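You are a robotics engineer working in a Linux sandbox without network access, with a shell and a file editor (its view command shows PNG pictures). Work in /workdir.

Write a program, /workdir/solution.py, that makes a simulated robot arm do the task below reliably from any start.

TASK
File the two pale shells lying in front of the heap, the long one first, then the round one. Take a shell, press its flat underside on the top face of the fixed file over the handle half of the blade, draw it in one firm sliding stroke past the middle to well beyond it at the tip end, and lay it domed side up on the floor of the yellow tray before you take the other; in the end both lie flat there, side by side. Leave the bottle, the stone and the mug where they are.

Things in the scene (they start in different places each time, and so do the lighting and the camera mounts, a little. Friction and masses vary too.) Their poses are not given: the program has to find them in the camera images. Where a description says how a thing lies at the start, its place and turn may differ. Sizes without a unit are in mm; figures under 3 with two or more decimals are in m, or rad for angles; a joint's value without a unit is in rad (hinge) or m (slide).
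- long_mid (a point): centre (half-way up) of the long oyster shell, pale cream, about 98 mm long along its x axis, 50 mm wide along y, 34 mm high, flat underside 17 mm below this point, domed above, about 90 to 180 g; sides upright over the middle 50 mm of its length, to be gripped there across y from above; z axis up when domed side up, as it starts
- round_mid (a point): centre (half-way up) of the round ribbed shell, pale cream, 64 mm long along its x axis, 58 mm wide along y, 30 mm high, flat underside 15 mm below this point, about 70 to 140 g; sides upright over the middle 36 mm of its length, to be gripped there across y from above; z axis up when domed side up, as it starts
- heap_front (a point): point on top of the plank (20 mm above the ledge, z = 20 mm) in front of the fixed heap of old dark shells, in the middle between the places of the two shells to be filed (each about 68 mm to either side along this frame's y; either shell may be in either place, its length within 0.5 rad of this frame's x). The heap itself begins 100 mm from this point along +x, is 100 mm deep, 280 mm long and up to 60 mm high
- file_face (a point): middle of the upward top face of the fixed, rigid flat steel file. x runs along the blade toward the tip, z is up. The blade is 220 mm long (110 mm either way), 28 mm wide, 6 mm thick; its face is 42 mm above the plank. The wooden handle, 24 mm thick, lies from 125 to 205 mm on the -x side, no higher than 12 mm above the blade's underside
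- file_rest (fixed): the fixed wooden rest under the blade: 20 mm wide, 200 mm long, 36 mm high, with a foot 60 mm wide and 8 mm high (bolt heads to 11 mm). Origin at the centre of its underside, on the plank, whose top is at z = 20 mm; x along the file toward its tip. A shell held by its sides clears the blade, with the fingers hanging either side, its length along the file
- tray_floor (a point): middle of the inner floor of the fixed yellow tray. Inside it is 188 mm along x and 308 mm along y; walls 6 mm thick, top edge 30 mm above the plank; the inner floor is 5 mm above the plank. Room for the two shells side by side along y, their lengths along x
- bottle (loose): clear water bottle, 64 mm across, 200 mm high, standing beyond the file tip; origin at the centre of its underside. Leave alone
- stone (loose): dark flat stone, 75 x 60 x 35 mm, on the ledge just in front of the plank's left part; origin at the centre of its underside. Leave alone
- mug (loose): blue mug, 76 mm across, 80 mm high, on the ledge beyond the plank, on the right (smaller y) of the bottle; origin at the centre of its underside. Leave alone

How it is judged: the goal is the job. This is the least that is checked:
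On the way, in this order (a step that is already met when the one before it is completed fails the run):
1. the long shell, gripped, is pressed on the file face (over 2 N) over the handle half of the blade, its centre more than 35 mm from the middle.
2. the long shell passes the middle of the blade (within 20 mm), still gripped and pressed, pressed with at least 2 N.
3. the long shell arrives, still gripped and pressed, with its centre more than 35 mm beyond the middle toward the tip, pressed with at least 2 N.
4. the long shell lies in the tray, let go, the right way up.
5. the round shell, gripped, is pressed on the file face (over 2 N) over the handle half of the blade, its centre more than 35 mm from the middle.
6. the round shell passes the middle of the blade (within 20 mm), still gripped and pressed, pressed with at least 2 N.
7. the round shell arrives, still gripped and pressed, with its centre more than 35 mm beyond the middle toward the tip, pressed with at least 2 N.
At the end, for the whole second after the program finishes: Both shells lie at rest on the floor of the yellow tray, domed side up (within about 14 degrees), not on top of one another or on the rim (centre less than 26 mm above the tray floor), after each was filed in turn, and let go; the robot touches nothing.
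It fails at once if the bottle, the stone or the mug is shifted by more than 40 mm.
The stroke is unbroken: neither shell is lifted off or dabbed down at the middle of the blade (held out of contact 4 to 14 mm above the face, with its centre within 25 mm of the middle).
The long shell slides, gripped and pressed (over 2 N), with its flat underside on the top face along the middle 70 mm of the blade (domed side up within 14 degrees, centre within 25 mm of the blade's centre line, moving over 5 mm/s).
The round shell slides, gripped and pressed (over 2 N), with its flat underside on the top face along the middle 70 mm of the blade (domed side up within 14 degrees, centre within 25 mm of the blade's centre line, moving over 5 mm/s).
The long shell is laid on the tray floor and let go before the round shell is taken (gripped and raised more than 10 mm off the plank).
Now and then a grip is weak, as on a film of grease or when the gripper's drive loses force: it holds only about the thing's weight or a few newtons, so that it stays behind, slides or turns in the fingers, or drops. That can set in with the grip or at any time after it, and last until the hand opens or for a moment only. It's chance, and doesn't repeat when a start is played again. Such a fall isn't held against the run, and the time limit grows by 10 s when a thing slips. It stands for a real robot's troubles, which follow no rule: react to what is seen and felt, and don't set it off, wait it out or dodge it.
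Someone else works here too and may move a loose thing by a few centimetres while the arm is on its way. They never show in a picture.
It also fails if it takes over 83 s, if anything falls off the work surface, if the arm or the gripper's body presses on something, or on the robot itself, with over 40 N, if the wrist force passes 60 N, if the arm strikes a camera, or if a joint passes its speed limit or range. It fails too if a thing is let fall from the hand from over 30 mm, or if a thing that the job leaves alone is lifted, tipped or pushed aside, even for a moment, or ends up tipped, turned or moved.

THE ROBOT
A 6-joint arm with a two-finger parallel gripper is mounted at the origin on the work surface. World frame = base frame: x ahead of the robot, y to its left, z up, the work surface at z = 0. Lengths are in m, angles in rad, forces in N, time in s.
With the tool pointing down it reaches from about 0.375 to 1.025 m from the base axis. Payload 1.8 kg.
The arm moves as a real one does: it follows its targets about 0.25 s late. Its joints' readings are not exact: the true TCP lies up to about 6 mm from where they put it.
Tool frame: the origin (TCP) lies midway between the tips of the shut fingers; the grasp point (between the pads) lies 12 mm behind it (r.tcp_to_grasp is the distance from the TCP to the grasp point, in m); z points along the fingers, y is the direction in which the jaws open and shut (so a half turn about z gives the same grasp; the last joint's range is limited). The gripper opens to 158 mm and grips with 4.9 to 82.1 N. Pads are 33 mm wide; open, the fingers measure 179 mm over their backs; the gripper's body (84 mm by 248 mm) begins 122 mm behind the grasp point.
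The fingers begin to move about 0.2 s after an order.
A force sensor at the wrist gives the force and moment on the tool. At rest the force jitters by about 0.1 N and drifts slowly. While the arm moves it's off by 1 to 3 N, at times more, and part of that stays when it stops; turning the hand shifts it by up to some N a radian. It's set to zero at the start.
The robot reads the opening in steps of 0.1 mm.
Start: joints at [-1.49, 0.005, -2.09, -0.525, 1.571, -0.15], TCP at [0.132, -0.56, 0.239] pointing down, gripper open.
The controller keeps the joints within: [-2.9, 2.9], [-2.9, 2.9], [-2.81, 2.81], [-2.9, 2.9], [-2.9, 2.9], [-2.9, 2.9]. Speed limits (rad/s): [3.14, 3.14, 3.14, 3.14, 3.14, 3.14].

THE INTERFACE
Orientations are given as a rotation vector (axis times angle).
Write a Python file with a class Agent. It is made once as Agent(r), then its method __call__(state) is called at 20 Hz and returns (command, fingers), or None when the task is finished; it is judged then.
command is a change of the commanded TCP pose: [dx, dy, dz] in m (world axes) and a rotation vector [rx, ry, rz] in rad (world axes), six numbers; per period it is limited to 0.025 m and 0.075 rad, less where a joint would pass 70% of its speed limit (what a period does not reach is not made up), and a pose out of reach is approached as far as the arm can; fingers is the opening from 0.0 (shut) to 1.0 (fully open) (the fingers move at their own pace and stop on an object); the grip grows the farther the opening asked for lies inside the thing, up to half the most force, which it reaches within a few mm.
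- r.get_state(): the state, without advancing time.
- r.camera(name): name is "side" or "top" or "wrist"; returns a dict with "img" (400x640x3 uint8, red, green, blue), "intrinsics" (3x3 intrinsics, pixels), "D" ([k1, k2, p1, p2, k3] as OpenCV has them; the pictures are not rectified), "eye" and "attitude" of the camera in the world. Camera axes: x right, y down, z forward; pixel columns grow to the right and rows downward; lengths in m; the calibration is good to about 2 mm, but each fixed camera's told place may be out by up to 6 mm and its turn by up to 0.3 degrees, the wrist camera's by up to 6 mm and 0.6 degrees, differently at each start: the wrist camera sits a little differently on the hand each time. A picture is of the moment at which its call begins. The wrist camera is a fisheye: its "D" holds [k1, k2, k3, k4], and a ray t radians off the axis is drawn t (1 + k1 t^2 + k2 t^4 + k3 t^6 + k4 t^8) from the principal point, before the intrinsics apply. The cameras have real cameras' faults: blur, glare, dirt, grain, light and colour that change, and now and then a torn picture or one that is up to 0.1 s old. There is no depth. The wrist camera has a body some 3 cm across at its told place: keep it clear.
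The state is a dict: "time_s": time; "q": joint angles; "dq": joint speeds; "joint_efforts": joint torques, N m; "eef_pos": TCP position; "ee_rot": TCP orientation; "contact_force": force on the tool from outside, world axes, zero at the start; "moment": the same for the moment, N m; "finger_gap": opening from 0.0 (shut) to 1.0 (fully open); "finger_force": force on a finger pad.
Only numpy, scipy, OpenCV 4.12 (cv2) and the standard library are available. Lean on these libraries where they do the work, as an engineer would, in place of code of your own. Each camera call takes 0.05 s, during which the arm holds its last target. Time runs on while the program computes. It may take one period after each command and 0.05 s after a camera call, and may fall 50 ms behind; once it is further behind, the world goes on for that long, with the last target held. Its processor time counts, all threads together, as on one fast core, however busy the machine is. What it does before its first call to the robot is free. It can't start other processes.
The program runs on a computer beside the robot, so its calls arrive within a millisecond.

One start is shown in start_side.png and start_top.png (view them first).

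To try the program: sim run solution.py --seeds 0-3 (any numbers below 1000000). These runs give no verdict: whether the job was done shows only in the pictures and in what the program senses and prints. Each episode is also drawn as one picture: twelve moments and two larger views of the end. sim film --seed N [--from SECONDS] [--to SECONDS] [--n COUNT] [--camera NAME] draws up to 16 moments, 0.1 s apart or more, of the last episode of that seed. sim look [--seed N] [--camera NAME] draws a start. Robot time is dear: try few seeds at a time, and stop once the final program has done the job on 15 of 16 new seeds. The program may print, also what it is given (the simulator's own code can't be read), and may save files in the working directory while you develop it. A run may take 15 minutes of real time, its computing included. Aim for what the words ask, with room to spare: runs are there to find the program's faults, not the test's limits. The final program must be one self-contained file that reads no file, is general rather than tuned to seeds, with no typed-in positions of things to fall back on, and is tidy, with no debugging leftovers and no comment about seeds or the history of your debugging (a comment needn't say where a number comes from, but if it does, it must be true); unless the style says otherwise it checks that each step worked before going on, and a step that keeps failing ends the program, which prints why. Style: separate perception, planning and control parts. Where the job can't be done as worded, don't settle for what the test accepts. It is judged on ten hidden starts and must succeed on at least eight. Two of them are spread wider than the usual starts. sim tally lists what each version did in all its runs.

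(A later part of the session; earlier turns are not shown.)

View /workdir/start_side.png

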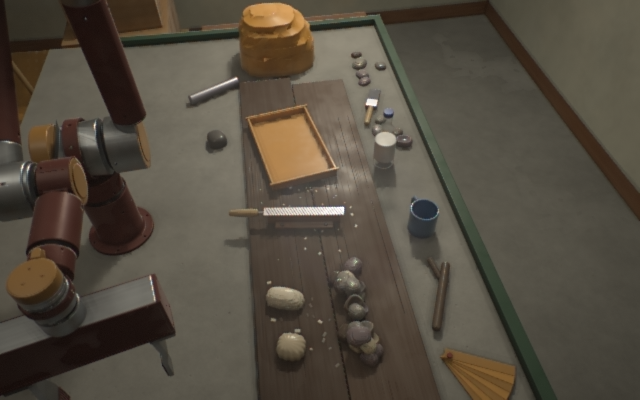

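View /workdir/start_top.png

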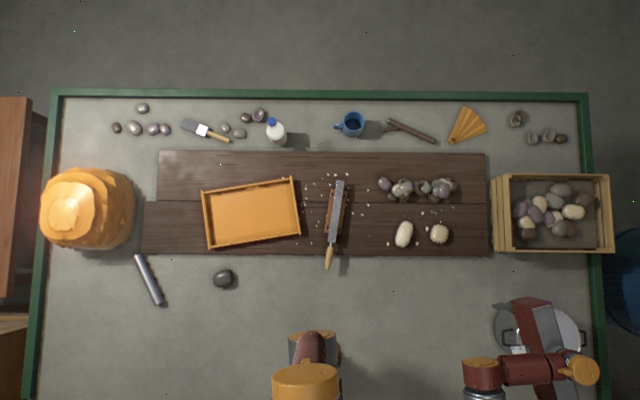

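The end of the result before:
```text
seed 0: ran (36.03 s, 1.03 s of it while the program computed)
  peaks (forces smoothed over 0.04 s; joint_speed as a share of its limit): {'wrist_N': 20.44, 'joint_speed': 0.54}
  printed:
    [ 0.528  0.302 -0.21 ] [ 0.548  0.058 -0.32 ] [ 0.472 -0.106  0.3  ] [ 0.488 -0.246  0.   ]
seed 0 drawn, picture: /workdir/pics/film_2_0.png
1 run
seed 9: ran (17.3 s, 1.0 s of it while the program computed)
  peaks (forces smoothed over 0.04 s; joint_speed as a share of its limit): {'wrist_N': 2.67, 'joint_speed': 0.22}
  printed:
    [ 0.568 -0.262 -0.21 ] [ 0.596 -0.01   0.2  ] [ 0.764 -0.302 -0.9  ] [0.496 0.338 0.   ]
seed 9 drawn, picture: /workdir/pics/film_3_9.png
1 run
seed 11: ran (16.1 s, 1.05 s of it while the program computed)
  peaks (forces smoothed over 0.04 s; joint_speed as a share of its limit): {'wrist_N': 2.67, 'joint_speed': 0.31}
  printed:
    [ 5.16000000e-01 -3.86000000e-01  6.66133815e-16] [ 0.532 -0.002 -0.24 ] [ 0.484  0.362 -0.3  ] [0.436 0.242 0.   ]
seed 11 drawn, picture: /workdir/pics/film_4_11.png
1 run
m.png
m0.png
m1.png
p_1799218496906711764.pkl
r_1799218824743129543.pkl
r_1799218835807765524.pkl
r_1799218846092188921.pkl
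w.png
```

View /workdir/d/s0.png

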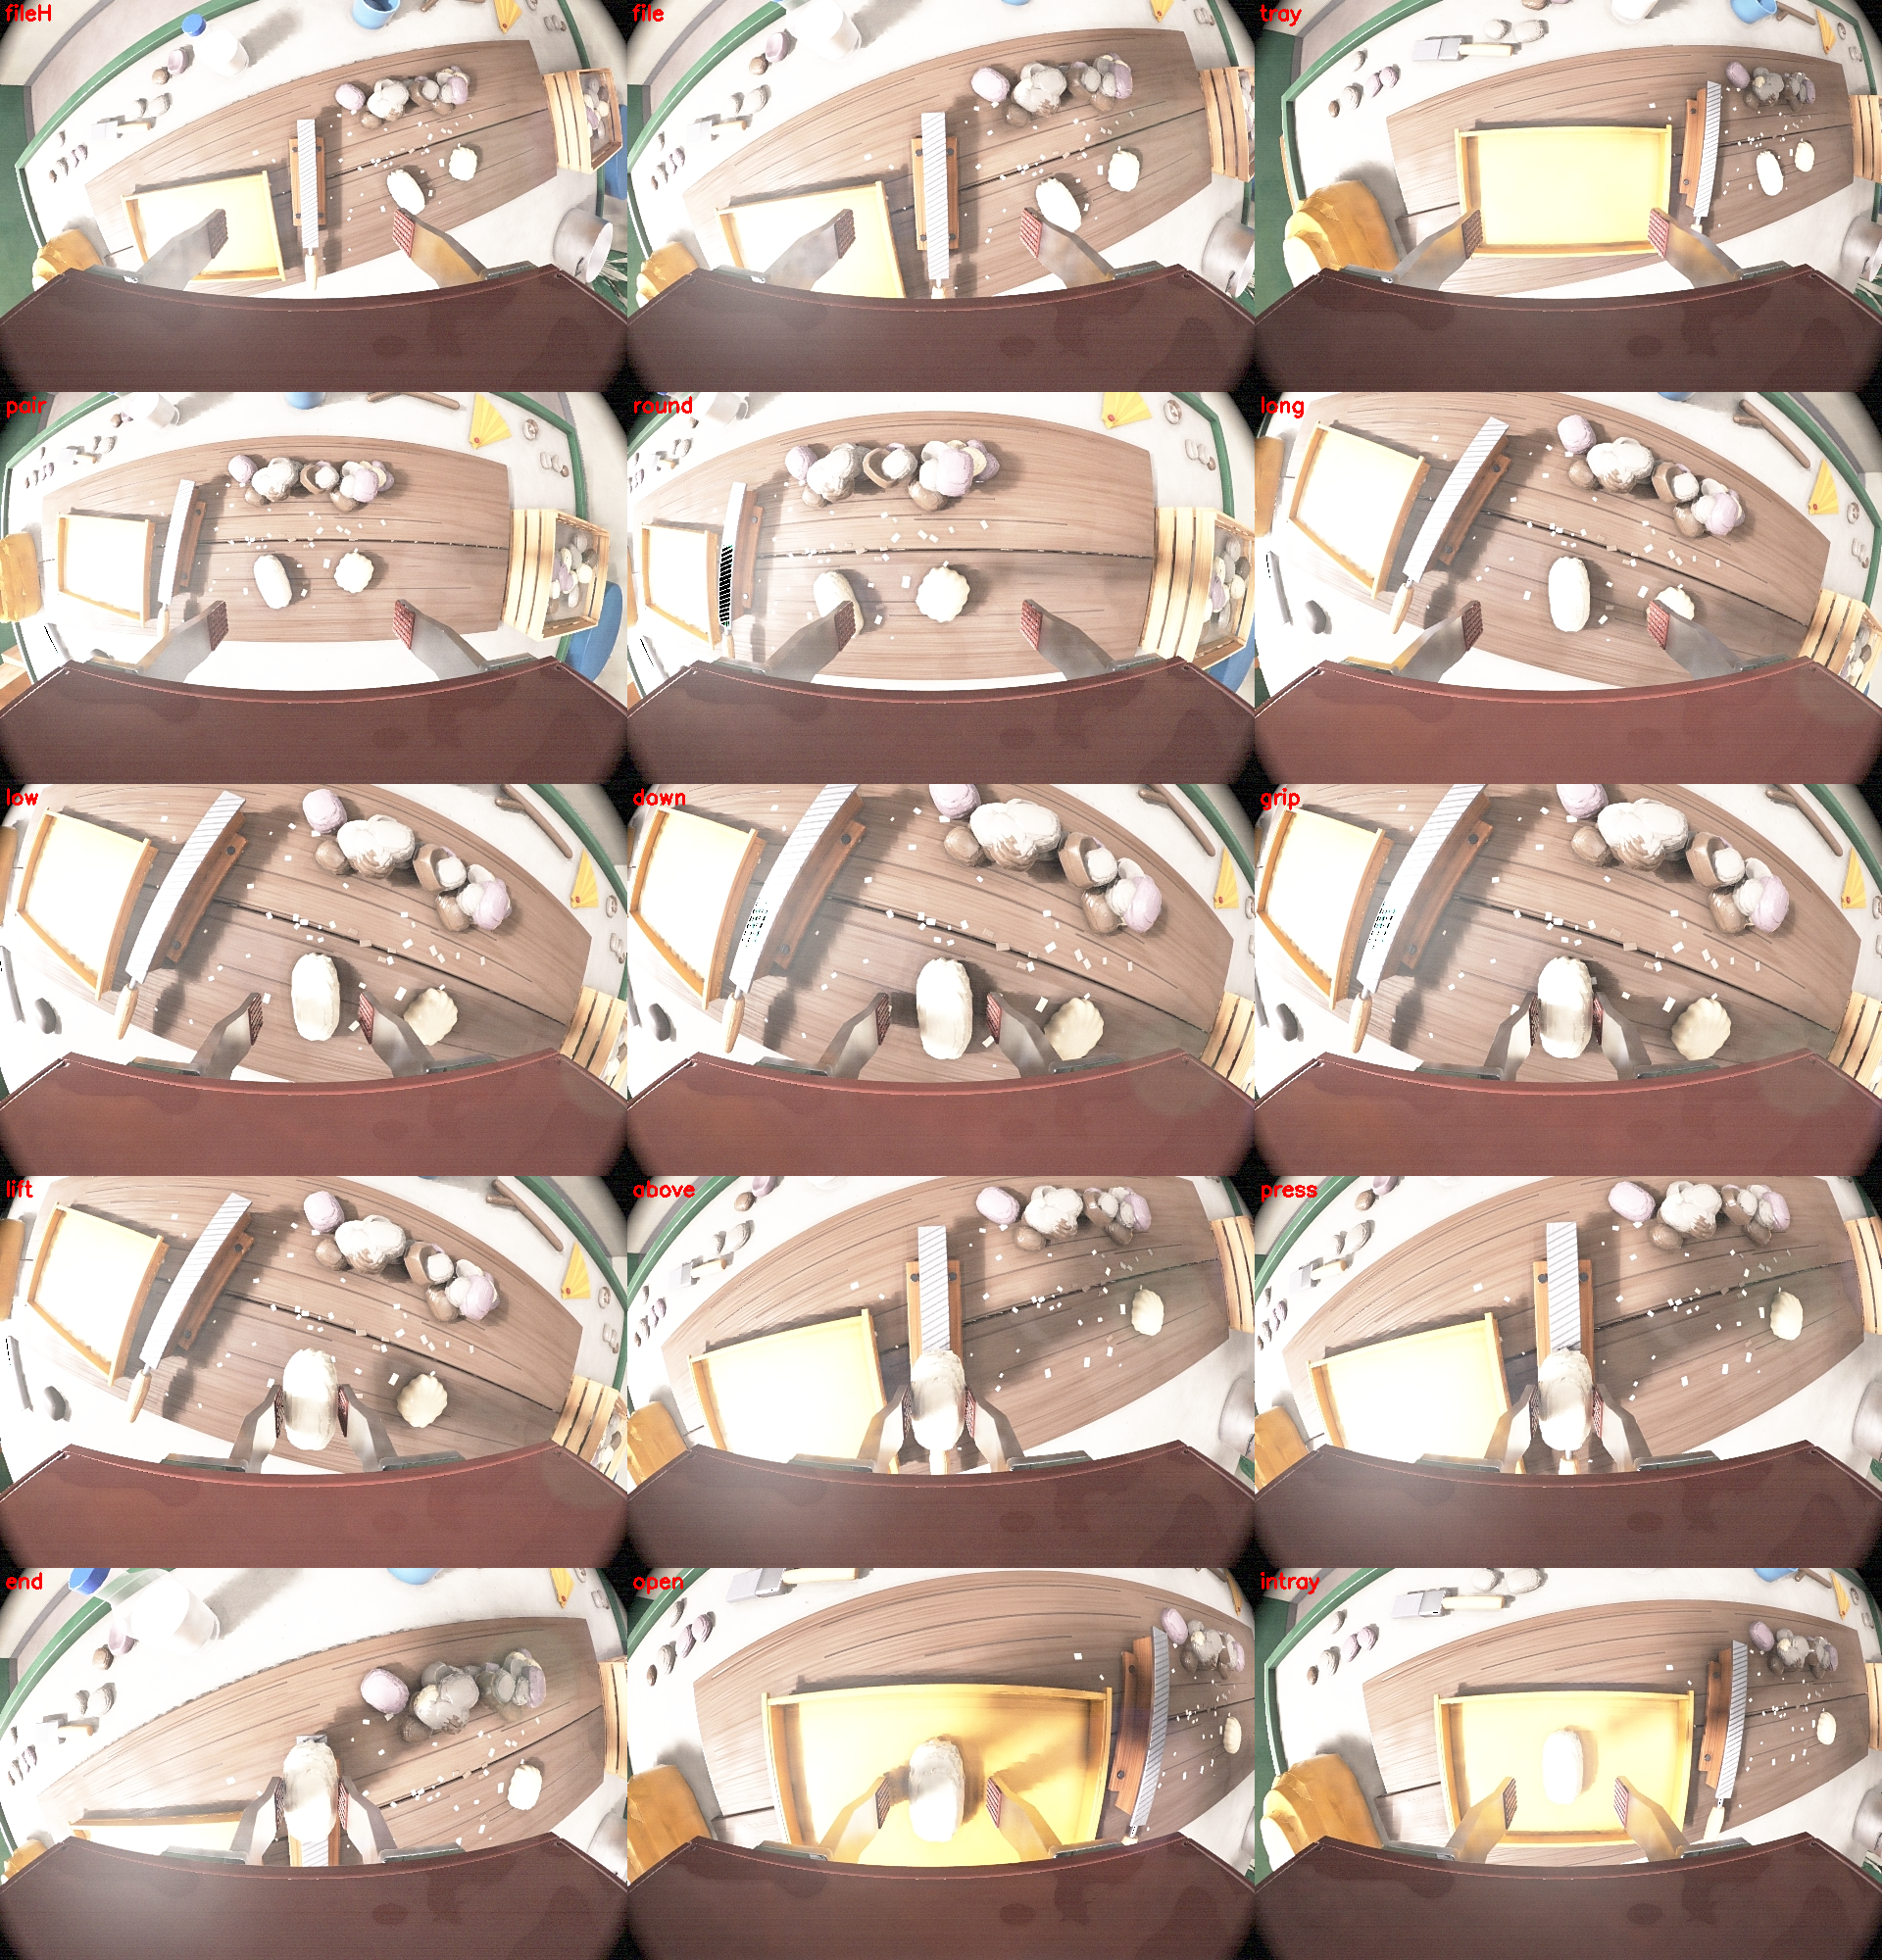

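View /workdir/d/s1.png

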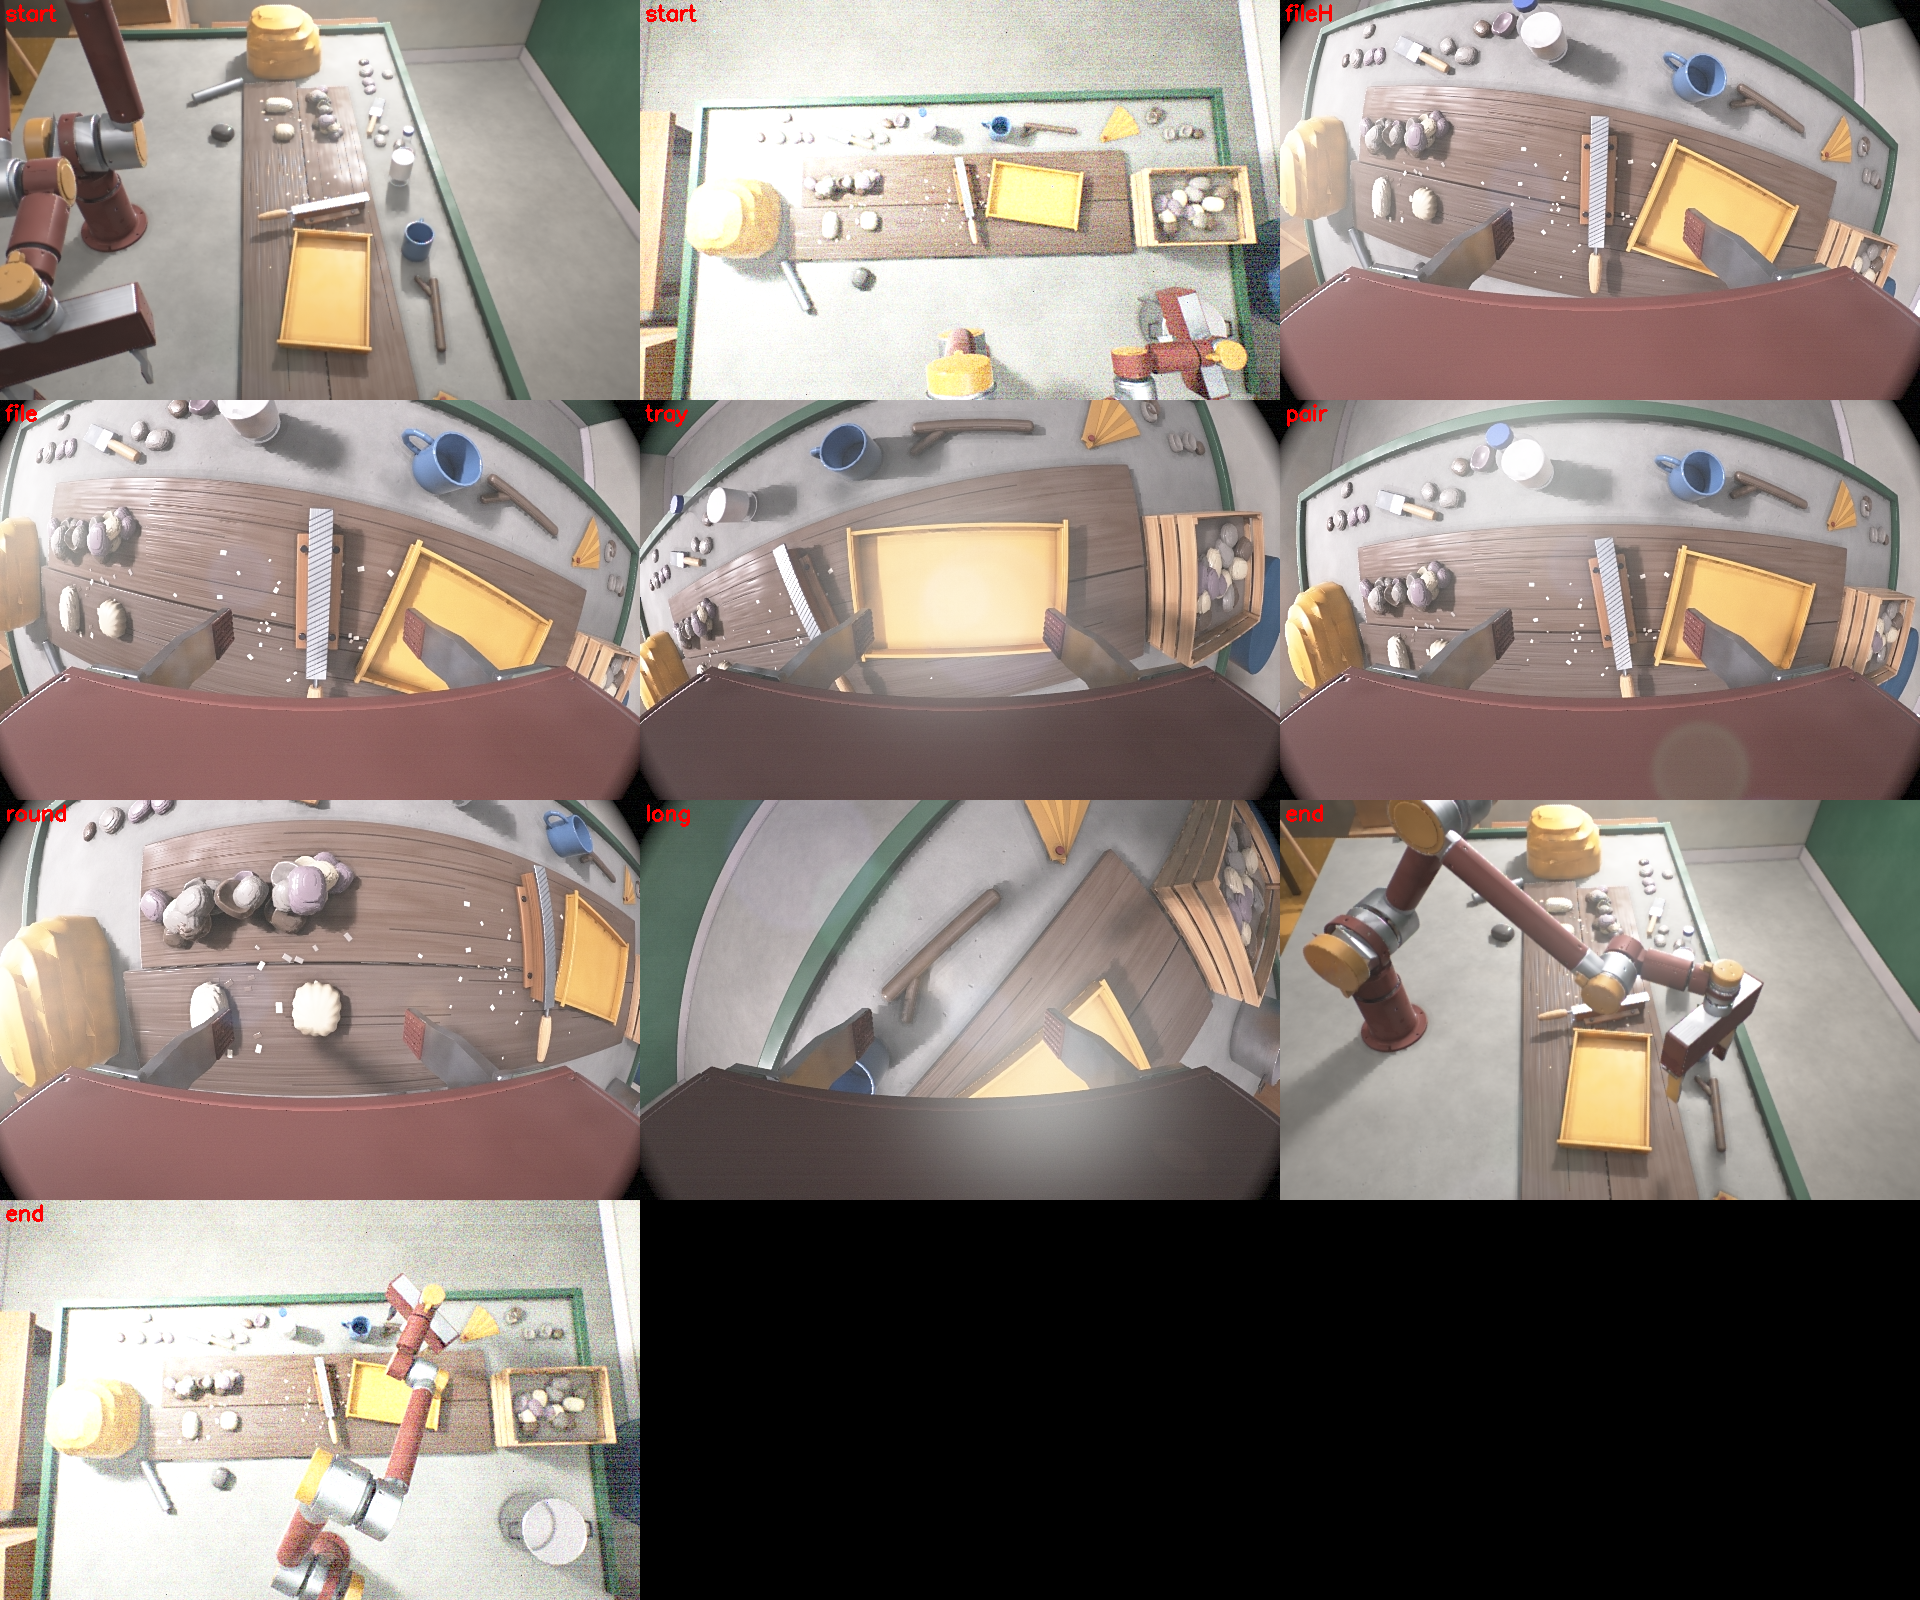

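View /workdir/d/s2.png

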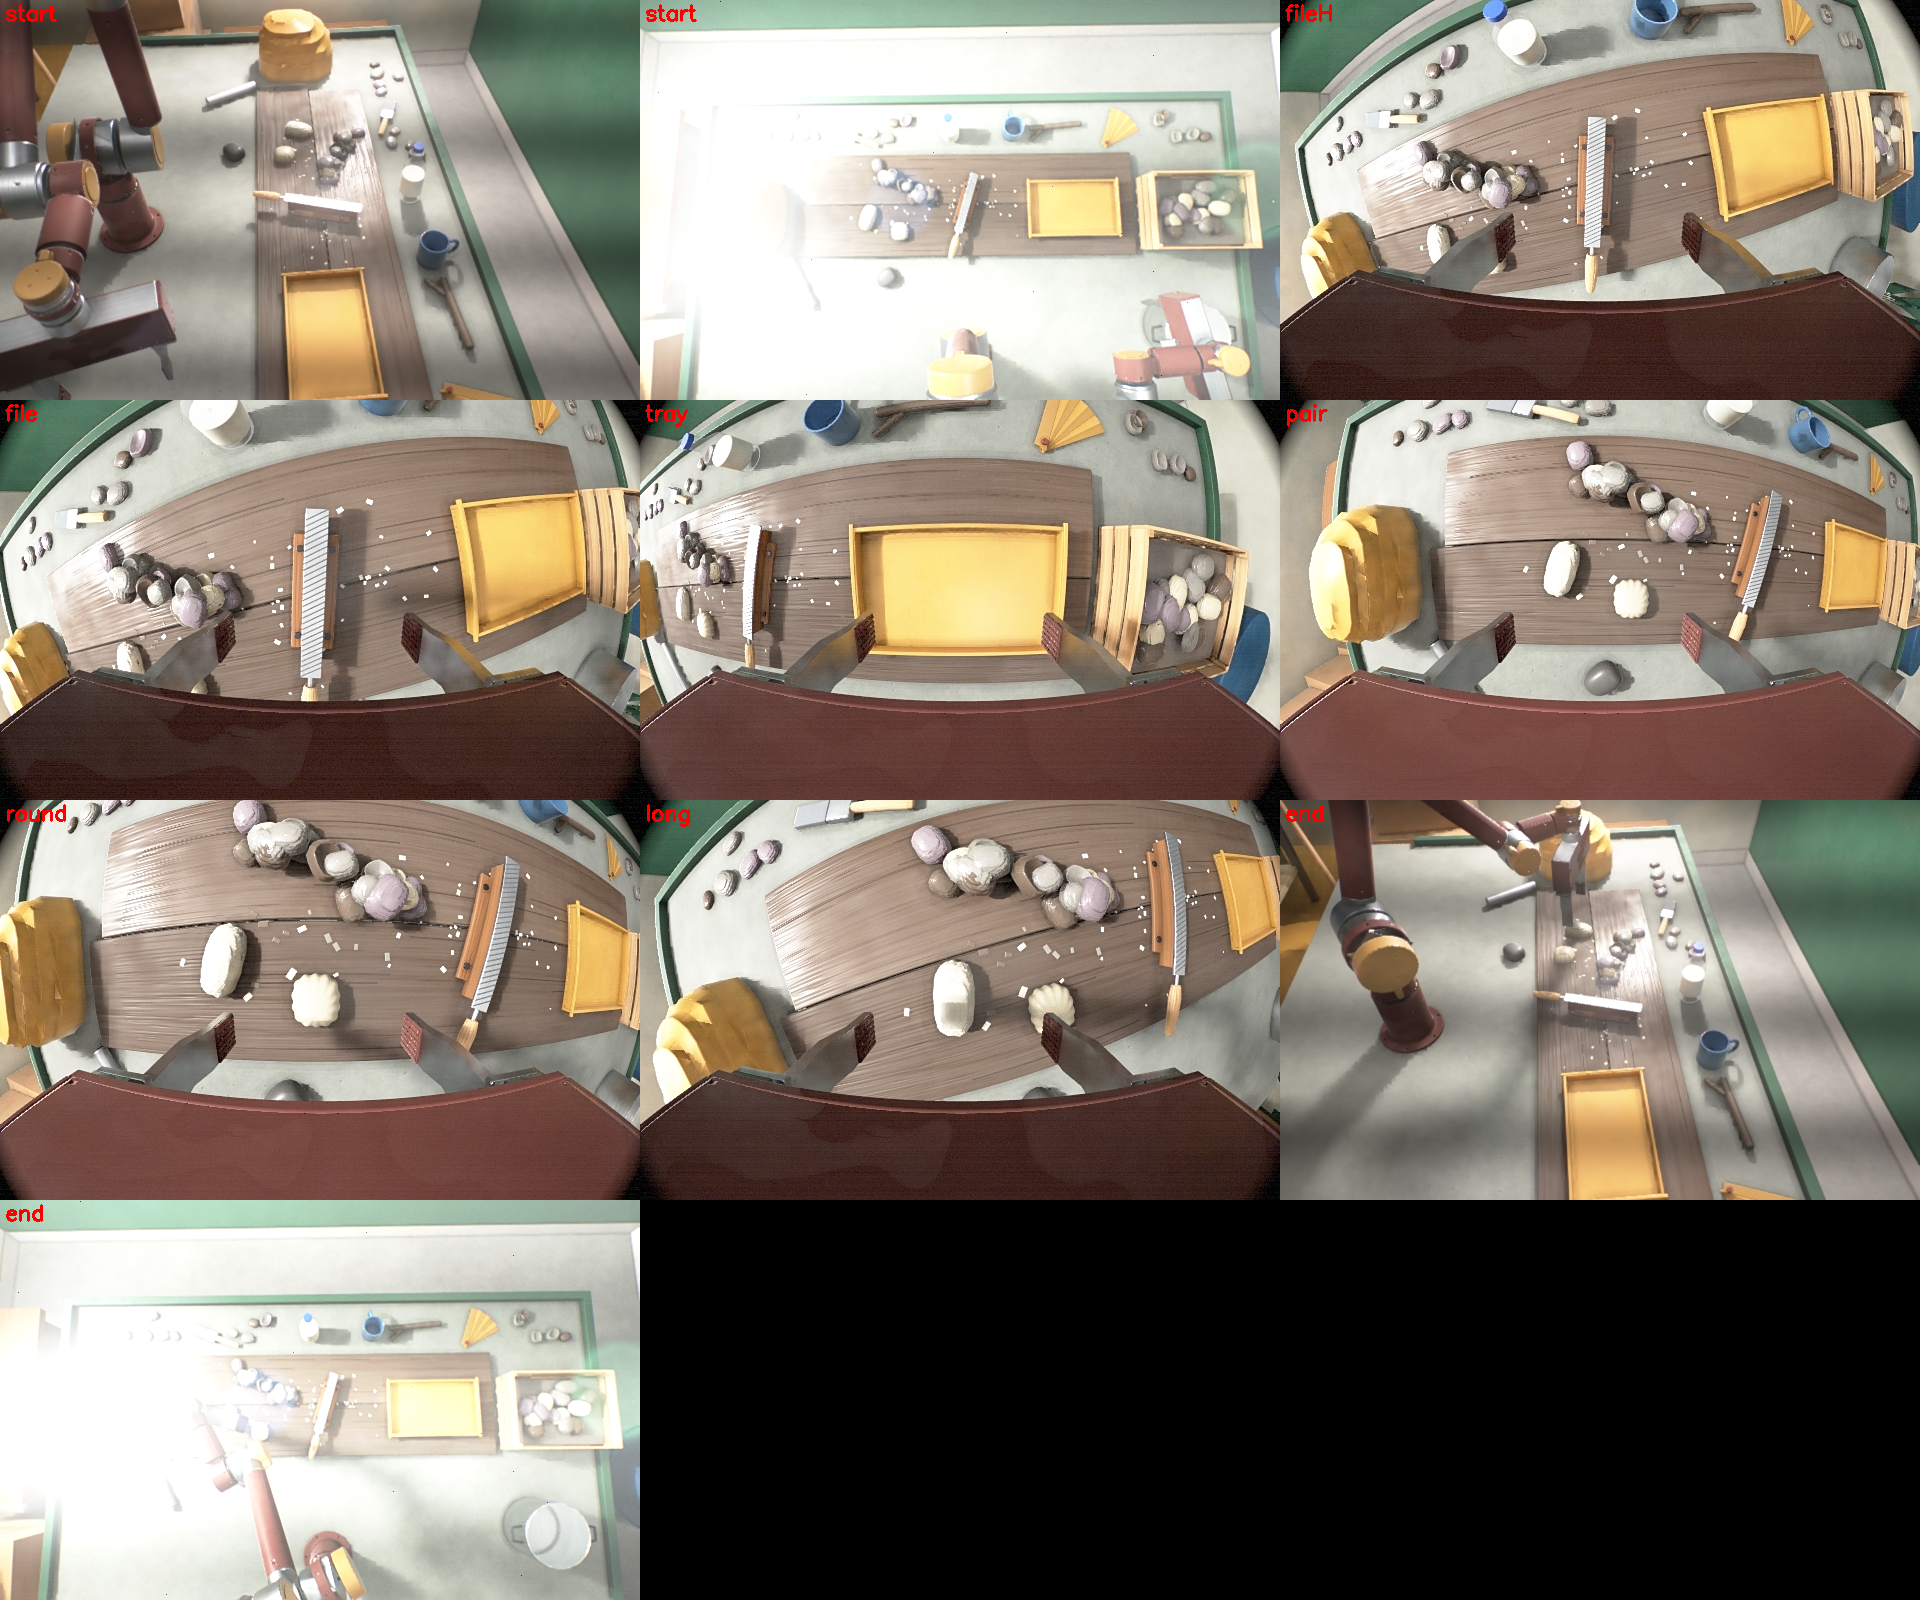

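```bash
cd /workdir; cat > lg.py <<'E'
import pickle,sys,glob,numpy as np
from scipy.spatial.transform import Rotation as R
np.set_printoptions(precision=1,suppress=True,linewidth=200)
log,shots=pickle.load(open(sorted(glob.glob('d/r_*'))[0],'rb'))
for i,l in enumerate(log):
    last=i+1==len(log) or log[i+1]['tag']!=l['tag']
    if last or (l['tag'] in('grip','hold','stroke','open','touch2') and i%2==0) or (l['tag'] in ('touch','lift','carry','lift2','carry2') and i%4==0):
        print('%.2f'%l['time_s'],l['tag'],l['cmd']*1e3,(l['eef_pos']-l['cmd'])*1e3,l['contact_force'],l['moment']*100,'%.1f %.1f'%(l['finger_gap']*158,l['finger_force']), np.degrees(R.from_rotvec(l['ee_rot']).apply([0,0,1])[:2]))
np.set_printoptions(precision=4)
for f in sorted(glob.glob('d/r_*')):
  log,shots=pickle.load(open(f,'rb'))
  for tag,n,d,st in shots[:5]:
    if n=='wrist':
        T=R.from_rotvec(st['ee_rot']); print(tag,T.inv().apply(d['eye']-st['eef_pos']),(T.inv()*R.from_rotvec(d['attitude'])).as_rotvec(), d['intrinsics'].ravel()[[0,2,4,5]])
E
python3 lg.py
```

```text
4.93 fileH [548.  58. 260.] [ 0.4 -2.6  1.5] [-2.8 -0.8 -0.1] [0.6 7.6 1.4] 158.0 0.0 [ 0.4 -0.2]
6.13 file [548.  58. 150.] [ 0.4 -2.1  2.8] [-3.1 -0.9 -0.1] [1.2 8.6 1.4] 158.0 0.0 [ 0.4 -0.2]
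7.93 tray [528. 302. 200.] [ 0.5 -3.1  1.2] [-3. -1.  0.] [0.7 9.  1.7] 158.0 0.0 [ 0.4 -0.2]
10.73 pair [ 480. -176.  240.] [ 0.4 -1.8  1.5] [-3.4 -1.8 -0. ] [-2.5 10.9  3.5] 158.0 0.0 [ 0.4 -0.1]
12.03 round [ 488. -246.  120.] [ 0.5 -1.8  2.6] [-3.4 -2.  -0.2] [-2.6 11.   1.5] 158.0 0.0 [ 0.4 -0.1]
13.38 long [ 472. -106.  120.] [ 0.5 -2.8  1.4] [-3.7 -2.7 -0.1] [-6.4 11.7  3.1] 158.0 0.0 [0.4 0.1]
14.43 low [ 472. -106.   70.] [ 0.6 -2.4  2.5] [-3.8 -2.8 -0.2] [-7.3 12.3  3.8] 90.0 0.0 [0.5 0. ]
15.78 down [ 472. -106.   29.] [ 0.3 -2.2  1.8] [-3.6 -2.6  0. ] [-5.7 11.9  3.8] 90.0 0.0 [0.4 0. ]
15.93 grip [ 472. -106.   29.] [ 0.3 -2.2  1.6] [-3.6 -2.7  0. ] [-5.7 11.6  3.7] 90.0 0.0 [0.4 0. ]
16.03 grip [ 472. -106.   29.] [ 0.2 -2.2  1.5] [-3.7 -2.7  0.1] [-5.2 12.1  3.5] 90.0 0.0 [0.4 0. ]
16.13 grip [ 472. -106.   29.] [ 0.2 -2.2  1.5] [-3.7 -2.7  0. ] [-5.1 11.7  3.3] 83.5 0.0 [0.4 0. ]
16.23 grip [ 472. -106.   29.] [ 0.  -2.7  1.5] [-4.2 -4.7 -0.2] [-37.2  19.    3.6] 57.5 0.1 [ 0.4 -0.1]
16.33 grip [ 472. -106.   29.] [ 0.3 -2.   1.5] [-3.5 -2.4  0.6] [-4.   4.5  5.3] 49.9 41.0 [0.4 0.1]
16.43 grip [ 472. -106.   29.] [ 0.3 -2.3  1.6] [-3.7 -2.9  0.2] [-12.3   3.9   4.5] 49.9 41.0 [0.4 0. ]
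16.53 grip [ 472. -106.   29.] [ 0.3 -2.2  1.6] [-3.9 -2.6  0.7] [-9.  13.2  2.1] 49.9 41.0 [0.4 0. ]
16.63 grip [ 472. -106.   29.] [ 0.3 -2.2  1.6] [-3.8 -2.6  0.8] [-8.5 14.8  3.7] 49.9 41.0 [0.4 0. ]
16.73 grip [ 472. -106.   29.] [ 0.3 -2.2  1.6] [-3.8 -2.5  0.8] [-7.4 15.   3.3] 49.9 41.0 [0.4 0. ]
16.83 grip [ 472. -106.   29.] [ 0.3 -2.2  1.6] [-3.9 -2.5  0.7] [-8.  14.3  3.4] 49.9 41.0 [0.4 0. ]
16.93 grip [ 472. -106.   29.] [ 0.3 -2.3  1.6] [-3.8 -2.6  0.8] [-7.6 14.6  3.2] 49.9 41.0 [0.4 0. ]
17.03 grip [ 472. -106.   29.] [ 0.3 -2.3  1.5] [-3.8 -2.6  0.8] [-8.8 15.7  2.3] 49.9 41.0 [0.4 0. ]
17.13 grip [ 472. -106.   29.] [ 0.3 -2.2  1.6] [-3.8 -2.6  0.7] [-8.7 15.1  2.8] 49.9 41.0 [0.4 0. ]
17.23 grip [ 472. -106.   29.] [ 0.3 -2.3  1.6] [-3.9 -2.7  0.8] [-7.8 15.6  3.7] 49.9 41.0 [0.4 0. ]
17.33 grip [ 472. -106.   29.] [ 0.3 -2.2  1.5] [-3.9 -2.6  0.7] [-8.9 15.2  4.5] 49.9 41.0 [0.4 0. ]
17.63 lift [ 472. -106.   54.] [  0.3  -2.2 -23.4] [-3.1 -2.7 -0.7] [-13.2  -0.7   4.4] 49.9 41.0 [0.4 0. ]
17.83 lift [ 472.  -106.    92.6] [ -4.7  -0.3 -49.9] [-4.  -2.7 -2.2] [-10.8  15.1   3.5] 49.9 41.0 [-0.2  0.3]
18.03 lift [ 472. -106.  100.] [ -2.9  -0.7 -26.1] [-4.1 -2.7 -0.8] [-5.4  6.9  4.7] 49.9 41.0 [0.1 0.2]
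18.23 lift [ 472. -106.  100.] [-3.2 -0.7 -8.7] [-4.4 -3.1 -1.9] [-3.9 14.4  3.4] 49.9 41.0 [0.1 0.2]
18.43 lift [ 472. -106.  100.] [-1.3 -1.6 -1.9] [-3.9 -2.8 -1.3] [-8.9  9.9  4.6] 49.9 41.0 [0.2 0.1]
18.63 lift [ 472. -106.  100.] [-0.5 -1.8  0.2] [-3.8 -2.5 -1.7] [-5.2 11.1  4.1] 49.9 41.0 [0.3 0.1]
18.93 carry [480.3 -75.   99.1] [ -8.1 -32.5   2.1] [-3.9 -3.6 -2.1] [-21.3  15.7   4. ] 49.9 41.0 [0.4 0. ]
19.13 carry [491.   -6.9  97.3] [-12.7 -80.    5.2] [-5.  -5.1 -1.5] [-23.6  17.    5.1] 49.9 41.0 [ 0.5 -0. ]
19.33 carry [492.3  57.4  95.5] [ -4.5 -92.    5.7] [-3.9 -3.2 -3.2] [-7.9  6.9  2.4] 49.9 40.9 [0.4 0. ]
19.53 carry [491.   76.9  95. ] [  0.6 -50.5   4.1] [-3.8 -0.6 -1.8] [15.7  5.5  1.3] 49.9 41.0 [0.2 0.1]
19.73 carry [491.   76.9  95. ] [ -0.4 -15.3   3. ] [-3.7  0.  -1.5] [12.4  8.3  1.6] 49.9 41.0 [0.2 0. ]
19.93 carry [491.   76.9  95. ] [-0.4 -5.1  2.8] [-3.  -0.8 -1.5] [4.7 7.9 2.3] 49.9 41.0 [ 0.3 -0.1]
20.13 carry [491.   76.9  95. ] [-0.2 -3.1  1.8] [-2.8 -1.  -1.7] [1.  8.8 1.3] 49.9 41.0 [ 0.3 -0.2]
20.18 carry [491.   76.9  95. ] [-0.1 -2.9  1.6] [-3.  -0.9 -1.6] [1.5 8.5 1.7] 49.9 41.0 [ 0.3 -0.2]
20.43 touch [491.   76.9  93.5] [ 0.1 -2.3  2.9] [-2.9 -1.  -1.6] [0.5 8.8 2.2] 49.9 41.0 [ 0.3 -0.2]
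20.63 touch [491.   76.9  91.5] [ 0.6 -2.2  4.2] [-2.8 -1.1 -1.7] [2.6 8.  2.1] 49.9 41.0 [ 0.4 -0.2]
20.83 touch [491.   76.9  89.5] [ 1.5 -2.2  5.1] [-3.  -0.9 -1.4] [-0.6  7.6  1.5] 49.9 41.0 [ 0.5 -0.2]
21.03 touch [491.   76.9  87.5] [ 2.6 -2.2  5.8] [-2.9 -0.8 -1.6] [1.3 7.6 1.3] 49.9 41.0 [ 0.6 -0.2]
21.23 touch [491.   76.9  85.5] [ 0.9 -2.2  4.7] [-2.7 -1.  -1.7] [ 0.7 10.5  1. ] 49.9 41.0 [ 0.4 -0.2]
21.43 touch [491.   76.9  83.5] [ 0.5 -2.1  4.5] [-3.  -0.7 -1.5] [0.7 9.7 1.3] 49.9 41.0 [ 0.4 -0.2]
21.63 touch [491.   76.9  81.5] [ 0.3 -2.1  4.4] [-2.8 -0.8 -1.7] [1.2 8.6 0.9] 49.9 41.0 [ 0.4 -0.2]
21.83 touch [491.   76.9  79.5] [ 0.2 -2.1  4.3] [-2.5 -0.6 -1.6] [2.2 7.6 2.2] 49.9 41.0 [ 0.4 -0.2]
22.03 touch [491.   76.9  77.5] [ 0.2 -2.1  4.3] [-3.  -0.7 -1.4] [1.4 8.4 1.7] 49.9 41.0 [ 0.4 -0.2]
22.23 touch [491.   76.9  75.5] [ 0.2 -2.1  4.3] [-3.1 -0.9 -1.4] [2.  9.1 2.2] 49.9 41.0 [ 0.4 -0.2]
22.43 touch [491.   76.9  73.5] [ 0.2 -2.1  4.3] [-2.9 -0.6 -1.5] [1.7 8.1 1.5] 49.9 41.0 [ 0.4 -0.2]
22.63 touch [491.   76.9  71.5] [ 0.2 -2.1  4.3] [-3.1 -1.  -1.6] [0.7 8.7 2.8] 49.9 41.0 [ 0.4 -0.2]
22.83 touch [491.   76.9  69.5] [ 0.2 -2.1  4.3] [-2.6 -0.6 -1.7] [0.6 8.2 1.7] 49.9 41.0 [ 0.4 -0.2]
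22.98 touch [491.   76.9  68. ] [ 0.8 -2.1  4.8] [-3.8 -0.9  1.1] [ 1.7 20.6  3.5] 49.9 41.0 [ 0.4 -0.2]
23.03 hold [491.   76.9  68. ] [ 1.5 -2.1  4.8] [-4.  -0.9  3.8] [10.4 40.9  2.2] 49.9 41.0 [ 0.5 -0.2]
23.13 hold [491.   76.9  68. ] [ 2.6 -1.9  4.8] [-4.6 -0.9  9. ] [17.6 78.1  2.6] 49.9 40.9 [ 0.7 -0.1]
23.23 hold [491.   76.9  68. ] [ 3.4 -1.8  4.8] [-5.1 -0.7 11.2] [24.8 99.2  3.6] 49.9 40.9 [ 0.8 -0.1]
23.33 hold [491.   76.9  68. ] [ 3.8 -1.8  4.8] [-5.3 -0.6 12.4] [ 28.7 113.    2.2] 49.9 40.9 [ 0.9 -0.1]
23.43 hold [491.   76.9  68. ] [ 4.  -1.7  4.8] [-5.3 -0.7 13.1] [ 30.6 117.8   2.6] 49.9 40.9 [ 0.9 -0.1]
23.53 hold [491.   76.9  68. ] [ 4.2 -1.7  4.8] [-5.6 -0.6 13.4] [ 32.1 125.1   2.9] 49.9 40.9 [ 0.9 -0.1]
23.63 hold [491.   76.9  68. ] [ 4.2 -1.7  4.8] [-5.4 -0.7 13.4] [ 31.6 121.9   4.9] 49.9 40.9 [ 0.9 -0.1]
23.73 hold [491.   76.9  68. ] [ 4.2 -1.7  4.8] [-5.7 -0.7 13.7] [ 32.5 127.6   3.8] 49.9 40.9 [ 0.9 -0.1]
23.83 hold [491.   76.9  68. ] [ 4.2 -1.7  4.8] [-5.6 -0.7 13.7] [ 31.9 130.5   6.2] 49.9 40.9 [ 0.9 -0.1]
23.93 hold [491.   76.9  68. ] [ 4.2 -1.7  4.8] [-5.6 -0.7 13.7] [ 31.1 128.7   4.5] 49.9 40.9 [ 0.9 -0.1]
23.98 hold [491.   76.9  68. ] [ 4.2 -1.7  4.8] [-5.7 -0.7 13.9] [ 33.3 131.9   4.3] 49.9 40.9 [ 0.9 -0.1]
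24.03 stroke [492.9  76.2  68.2] [ 2.3 -1.1  4.6] [-5.7 -0.8 13.8] [ 32.4 130.9   4.3] 49.9 40.9 [ 0.9 -0.1]
24.23 stroke [496.7  75.   68.5] [-1.4  0.1  4.3] [-5.5 -0.7 14.3] [ 32.5 127.1   2.6] 49.9 40.9 [ 0.9 -0.1]
24.33 stroke [500.5  73.7  68.9] [-4.7  1.5  3.8] [-6.3 -0.9 19.6] [ 38.  150.5   4. ] 49.9 40.9 [ 1.  -0.1]
24.43 stroke [504.3  72.5  69.5] [-6.9  2.9  3.3] [-6.7 -0.7 19.3] [ 45.3 160.9   4.8] 49.9 41.0 [ 1.  -0.1]
24.53 stroke [508.1  71.2  69.9] [-8.   4.1  2.9] [-6.  -0.5 14.9] [ 47.2 144.1   2.6] 49.9 41.0 [ 1.  -0.1]
24.63 stroke [511.9  70.   70.1] [-8.9  5.2  2.7] [-5.5 -0.1 12.6] [ 40.1 131.2   4.6] 49.9 41.0 [ 1.  -0.1]
24.73 stroke [515.7  68.7  70.4] [-9.6  6.2  2.5] [-6.  -0.  11.5] [ 46.3 121.7   5. ] 49.9 41.0 [ 1.  -0.1]
24.83 stroke [519.5  67.4  70.5] [-10.1   6.5   2.3] [-5.1  0.2  9.9] [ 42.3 107.9   3.3] 49.9 41.0 [ 0.9 -0.1]
24.93 stroke [523.3  66.2  70.7] [-10.4   6.6   2.2] [-5.1  0.2  9.3] [41.  99.1  2.2] 49.9 41.0 [ 0.9 -0.1]
25.03 stroke [527.1  64.9  70.8] [-10.7   6.6   2.1] [-4.6 -0.2  8.2] [38.4 91.8  2.6] 49.9 41.0 [ 0.8 -0.1]
25.13 stroke [530.9  63.7  70.8] [-10.8   6.6   2.1] [-4.8 -0.3  8.2] [37.2 88.1  1.4] 49.9 41.0 [ 0.8 -0.1]
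25.23 stroke [534.7  62.4  70.9] [-10.9   6.7   2. ] [-4.3 -0.9  8.2] [34.5 83.6  1.7] 49.9 41.0 [ 0.8 -0.1]
25.33 stroke [538.5  61.1  71. ] [-11.    6.7   2. ] [-5.1 -0.4  7.8] [35.7 82.   3.5] 49.9 41.0 [ 0.8 -0.1]
25.43 stroke [542.3  59.9  71. ] [-11.    6.7   1.9] [-4.7 -0.1  7.5] [34.3 80.5  3.1] 49.9 41.0 [ 0.8 -0.1]
25.53 stroke [546.1  58.6  71.1] [-11.    6.7   1.9] [-4.5 -0.5  7.4] [33.3 78.6  1.8] 49.9 41.0 [ 0.8 -0.1]
25.63 stroke [549.9  57.4  71.1] [-11.1   6.7   1.9] [-4.7 -0.4  7.5] [32.3 78.7  2.3] 49.9 41.0 [ 0.8 -0.1]
25.73 stroke [553.7  56.1  71.2] [-11.1   6.8   1.8] [-5.3  0.   7.9] [33.1 78.7  2.8] 49.9 41.0 [ 0.8 -0.1]
25.83 stroke [557.5  54.9  71.2] [-11.1   6.8   1.8] [-4.5 -0.4  7.8] [32.8 77.5  2.9] 49.9 41.0 [ 0.8 -0.1]
25.93 stroke [561.3  53.6  71.3] [-11.1   6.8   1.8] [-4.6 -0.4  7.6] [33.1 76.6  2.5] 49.9 41.0 [ 0.8 -0.1]
26.03 stroke [565.1  52.3  71.3] [-11.1   6.8   1.7] [-4.6 -0.6  7.8] [33.5 76.6  2.1] 49.9 41.0 [ 0.7 -0.1]
26.13 stroke [568.9  51.1  71.4] [-11.1   6.8   1.7] [-4.3 -0.4  7.3] [32.9 76.   2.5] 49.9 41.0 [ 0.7 -0.1]
26.23 stroke [572.7  49.8  71.4] [-11.1   6.9   1.6] [-4.8 -0.4  7.5] [33.3 75.2  3.4] 49.9 41.0 [ 0.7 -0.1]
26.33 stroke [576.5  48.6  71.5] [-11.1   6.9   1.6] [-4.4 -0.6  7.6] [33.7 75.   2.8] 49.9 41.0 [ 0.7 -0.1]
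26.43 stroke [580.3  47.3  71.5] [-11.1   6.9   1.6] [-4.6 -0.9  7.5] [31.3 76.2  2.8] 49.9 41.0 [ 0.7 -0.1]
26.53 stroke [584.1  46.   71.6] [-11.1   7.    1.5] [-4.5 -0.1  7.3] [31.6 75.5  2.8] 49.9 41.0 [ 0.7 -0.1]
26.63 stroke [587.9  44.8  71.6] [-11.1   7.    1.5] [-4.9  0.1  7.6] [32.9 75.2  2.9] 49.9 41.0 [ 0.7 -0.1]
26.73 stroke [591.7  43.5  71.7] [-11.1   7.    1.5] [-4.8 -0.6  7.6] [31.3 74.2  2.9] 49.9 41.0 [ 0.7 -0.1]
26.83 stroke [595.5  42.3  71.8] [-11.1   7.1   1.4] [-5.4 -0.3  7.4] [32.  74.   2.5] 49.9 41.0 [ 0.7 -0.1]
26.93 stroke [599.3  41.   71.8] [-11.1   7.1   1.4] [-4.6 -0.2  7.6] [32.6 73.   3.3] 49.9 41.0 [ 0.7 -0.1]
27.03 stroke [603.1  39.8  71.9] [-11.1   7.1   1.4] [-4.8 -0.5  8. ] [33.2 74.7  2.4] 49.9 41.0 [ 0.7 -0.1]
27.08 stroke [605.   39.1  71.9] [-11.    7.1   1.3] [-4.2 -0.5  7.7] [32.2 73.8  2. ] 49.9 41.0 [ 0.7 -0.1]
27.78 hold2 [605.   39.1  71.9] [-0.2  3.6  1.4] [-4.7 -0.1  7.9] [32.  74.4  2.2] 49.9 41.0 [ 0.7 -0.1]
28.03 lift2 [605.   39.1  85.9] [ -0.1   3.5 -12.6] [-4.3 -0.2  8. ] [31.5 61.6  3.3] 49.9 41.0 [ 0.7 -0.1]
28.18 lift2 [605.   39.1 100. ] [ -2.8   2.9 -26.4] [-2.5 -1.4 -1. ] [ -7.7 -12.1   2.3] 49.9 41.0 [ 0.1 -0.2]
28.23 carry2 [604.9  40.6 100. ] [ -5.6   1.6 -25.3] [-4.4 -0.2 -4.1] [ 9.6 20.1  2.3] 49.9 41.0 [-0.3 -0.1]
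28.43 carry2 [602.1  72.4 100. ] [  3.1 -31.9  -5.5] [-2.9 -0.9  0. ] [ 6.2 -1.4  0.8] 49.9 41.0 [ 0.4 -0.2]
28.63 carry2 [592.4 131.9 100. ] [ 10.5 -74.3  -1. ] [-3.  -1.7 -1.9] [-8.2  6.2  1.4] 49.9 41.0 [ 0.3 -0.2]
28.83 carry2 [573.4 200.5 100. ] [ 23.4 -95.1   0.5] [-2.9 -3.4 -2. ] [-6.9  2.8  1.9] 49.9 41.0 [ 0.3 -0.2]
29.03 carry2 [549.3 260.5 100. ] [ 33.3 -92.4   0.7] [-2.7 -0.1 -1.5] [1.1 4.3 3. ] 49.9 41.0 [ 0.3 -0.1]
29.23 carry2 [530.9 296.8 100. ] [ 30.6 -67.2   0.9] [-3.  -2.2 -2.6] [9.9 9.1 2.1] 49.9 41.0 [ 0.3 -0.1]
29.43 carry2 [528.  302.   90.1] [ 13.3 -27.8  11. ] [-3.7 -0.  -0.6] [18.4 14.8  1.8] 49.9 41.0 [ 0.3 -0. ]
29.63 carry2 [528.  302.   52.8] [ 6.4 -8.2 45.2] [-3.8  0.1 -1.1] [12.5 14.   2.3] 49.9 41.0 [0.6 0. ]
29.83 carry2 [528. 302.  50.] [ 3.5 -3.9 20.9] [-3.2 -0.6 -3.3] [ 0.7 15.2  2.3] 49.9 41.0 [ 0.4 -0.1]
30.03 carry2 [528. 302.  50.] [ 2.1 -2.6  7.3] [-3.1 -1.4 -2.1] [1.7 9.1 1.2] 49.9 41.0 [ 0.4 -0.1]
30.23 carry2 [528. 302.  50.] [ 1.1 -2.1  3.4] [-3.1 -1.2 -1.8] [1.4 9.6 2.4] 49.9 41.0 [ 0.4 -0.1]
30.38 carry2 [528. 302.  50.] [ 0.7 -2.   2.4] [-3.  -1.1 -1.8] [0.6 9.6 2.6] 49.9 41.0 [ 0.4 -0.1]
30.43 touch2 [528.  302.   49.5] [ 0.6 -2.1  2.7] [-3.  -1.4 -1.7] [0.4 9.5 1.4] 49.9 41.0 [ 0.4 -0.1]
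30.53 touch2 [528.  302.   48.5] [ 0.5 -2.1  3.3] [-3.  -1.2 -1.4] [2.  8.9 1.2] 49.9 41.0 [ 0.4 -0.1]
30.63 touch2 [528.  302.   47.5] [ 0.4 -2.1  3.9] [-3.2 -1.3 -1.6] [1.6 9.2 2.5] 49.9 41.0 [ 0.4 -0.1]
30.73 touch2 [528.  302.   46.5] [ 0.3 -2.1  4.1] [-3.3 -1.  -1.4] [0.2 9.5 1.8] 49.9 41.0 [ 0.4 -0.1]
30.83 touch2 [528.  302.   45.5] [ 0.2 -2.1  4.2] [-2.9 -1.  -1.5] [ 1.4 10.1  2.6] 49.9 41.0 [ 0.4 -0.1]
30.93 touch2 [528.  302.   44.5] [ 0.2 -2.2  4.2] [-3.1 -1.3 -1.3] [2.3 8.5 2.3] 49.9 41.0 [ 0.4 -0.1]
31.03 touch2 [528.  302.   43.5] [ 0.2 -2.1  4.3] [-3.2 -1.2 -1.6] [0.7 8.2 2. ] 49.9 41.0 [ 0.4 -0.1]
31.13 touch2 [528.  302.   42.5] [ 0.2 -2.2  4.2] [-3.1 -1.3 -1.5] [0.4 8.7 2.2] 49.9 41.0 [ 0.4 -0.1]
31.23 touch2 [528.  302.   41.5] [ 0.2 -2.1  4.3] [-2.8 -0.9 -1.6] [0.7 8.5 1.5] 49.9 41.0 [ 0.4 -0.1]
31.33 touch2 [528.  302.   40.5] [ 0.2 -2.1  4.3] [-3.  -1.1 -1.4] [2.9 9.4 2.3] 49.9 41.0 [ 0.4 -0.1]
31.43 touch2 [528.  302.   39.5] [ 0.2 -2.1  4.3] [-3.1 -1.4 -1.4] [2.  8.5 3.7] 49.9 41.0 [ 0.4 -0.1]
31.53 touch2 [528.  302.   38.5] [ 0.2 -2.2  4.3] [-2.9 -1.1 -1.3] [1.9 8.2 2.5] 49.9 41.0 [ 0.4 -0.1]
31.63 touch2 [528.  302.   37.5] [ 0.2 -2.2  4.3] [-3.1 -0.9 -1.5] [2.  9.4 2.6] 49.9 41.0 [ 0.4 -0.1]
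31.73 touch2 [528.  302.   36.5] [ 0.2 -2.2  4.3] [-3.  -0.9 -1.3] [1.8 9.2 1.7] 49.9 41.0 [ 0.4 -0.1]
31.83 touch2 [528.  302.   35.5] [ 0.2 -2.1  4.3] [-3.1 -0.9 -1.6] [ 1.5 10.2  2.2] 49.9 41.0 [ 0.4 -0.1]
31.93 touch2 [528.  302.   34.5] [ 0.2 -2.1  4.3] [-3.2 -1.2 -1.6] [2.3 8.5 2.2] 49.9 41.0 [ 0.4 -0.1]
32.03 touch2 [528.  302.   33.5] [ 0.2 -2.1  4.3] [-3.1 -1.  -1.4] [1.4 9.  3.1] 49.9 41.0 [ 0.4 -0.1]
32.08 touch2 [528. 302.  33.] [ 0.3 -2.1  4.4] [-3.7 -1.3  1.1] [-0.4 18.7  2.4] 49.9 41.0 [ 0.4 -0.1]
32.13 open [528. 302.  33.] [ 0.8 -1.9  4.4] [-3.9 -1.5  2.2] [-4.5 25.1  3.1] 49.9 41.0 [ 0.5 -0.1]
32.23 open [528. 302.  33.] [ 1.7 -1.4  4.4] [-4.1 -1.7  5. ] [-0.8 42.   3.7] 49.9 41.0 [ 0.6 -0. ]
32.33 open [528. 302.  33.] [ 2.3 -1.1  4.3] [-4.6 -2.1  7.8] [-1.3 61.4  4.9] 49.9 41.0 [0.7 0. ]
32.43 open [528. 302.  33.] [ 0.1 -2.4  1.6] [-3.7 -2.2 -0.6] [-9.  13.4  0.8] 68.4 0.0 [ 0.4 -0.2]
32.53 open [528. 302.  33.] [ 0.1 -2.   1.5] [-3.  -0.7  0.3] [6.4 8.8 2.6] 86.9 0.0 [ 0.4 -0.1]
32.63 open [528. 302.  33.] [-0.1 -2.3  1.2] [-3.1 -1.5 -0.1] [ 1.4 11.   2.5] 89.6 0.0 [ 0.3 -0.2]
32.73 open [528. 302.  33.] [ 0.1 -2.2  1.4] [-2.9 -1.2  0.3] [1.6 8.2 2.7] 90.0 0.0 [ 0.4 -0.2]
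32.83 open [528. 302.  33.] [-0.2 -2.2  1.2] [-3.3 -1.2  0. ] [ 1.7 11.2  1.6] 90.0 0.0 [ 0.3 -0.2]
32.93 open [528. 302.  33.] [ 0.1 -2.2  1.4] [-3.  -1.3  0.3] [1.6 7.3 3.6] 90.0 0.0 [ 0.4 -0.2]
33.03 open [528. 302.  33.] [-0.1 -2.2  1.2] [-3.3 -1.2  0.1] [ 1.4 10.2  3.6] 90.0 0.0 [ 0.3 -0.2]
33.08 open [528. 302.  33.] [-0.  -2.2  1.3] [-3.1 -1.1  0.3] [0.3 8.7 2.9] 90.0 0.0 [ 0.3 -0.2]
34.53 up [528. 302. 130.] [-0.2 -2.3  0.5] [-3.2 -1.1  0.1] [0.2 9.4 1.9] 90.0 0.0 [ 0.3 -0.2]
fileH [ 0.0758 -0.     -0.2281] [-0.1723 -0.1721  1.5644] [265.145 315.96  265.475 198.75 ]
file [ 0.0758 -0.     -0.2281] [-0.1723 -0.1721  1.5644] [265.145 315.96  265.475 198.75 ]
tray [ 0.0758 -0.     -0.2281] [-0.1722 -0.1721  1.5644] [265.145 315.96  265.475 198.75 ]
fileH [ 0.0758 -0.     -0.2281] [-0.1722 -0.1721  1.5644] [265.145 315.96  265.475 198.75 ]
file [ 0.0758 -0.     -0.2281] [-0.1723 -0.1721  1.5645] [265.145 315.96  265.475 198.75 ]
tray [ 0.0758 -0.     -0.2281] [-0.1722 -0.1721  1.5644] [265.145 315.96  265.475 198.75 ]
fileH [ 0.0758 -0.     -0.2282] [-0.1722 -0.1721  1.5645] [265.145 315.96  265.475 198.75 ]
file [ 0.0758 -0.     -0.2281] [-0.1722 -0.1721  1.5644] [265.145 315.96  265.475 198.75 ]
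tray [ 0.0758 -0.     -0.2281] [-0.1723 -0.1721  1.5644] [265.145 315.96  265.475 198.75 ]
```

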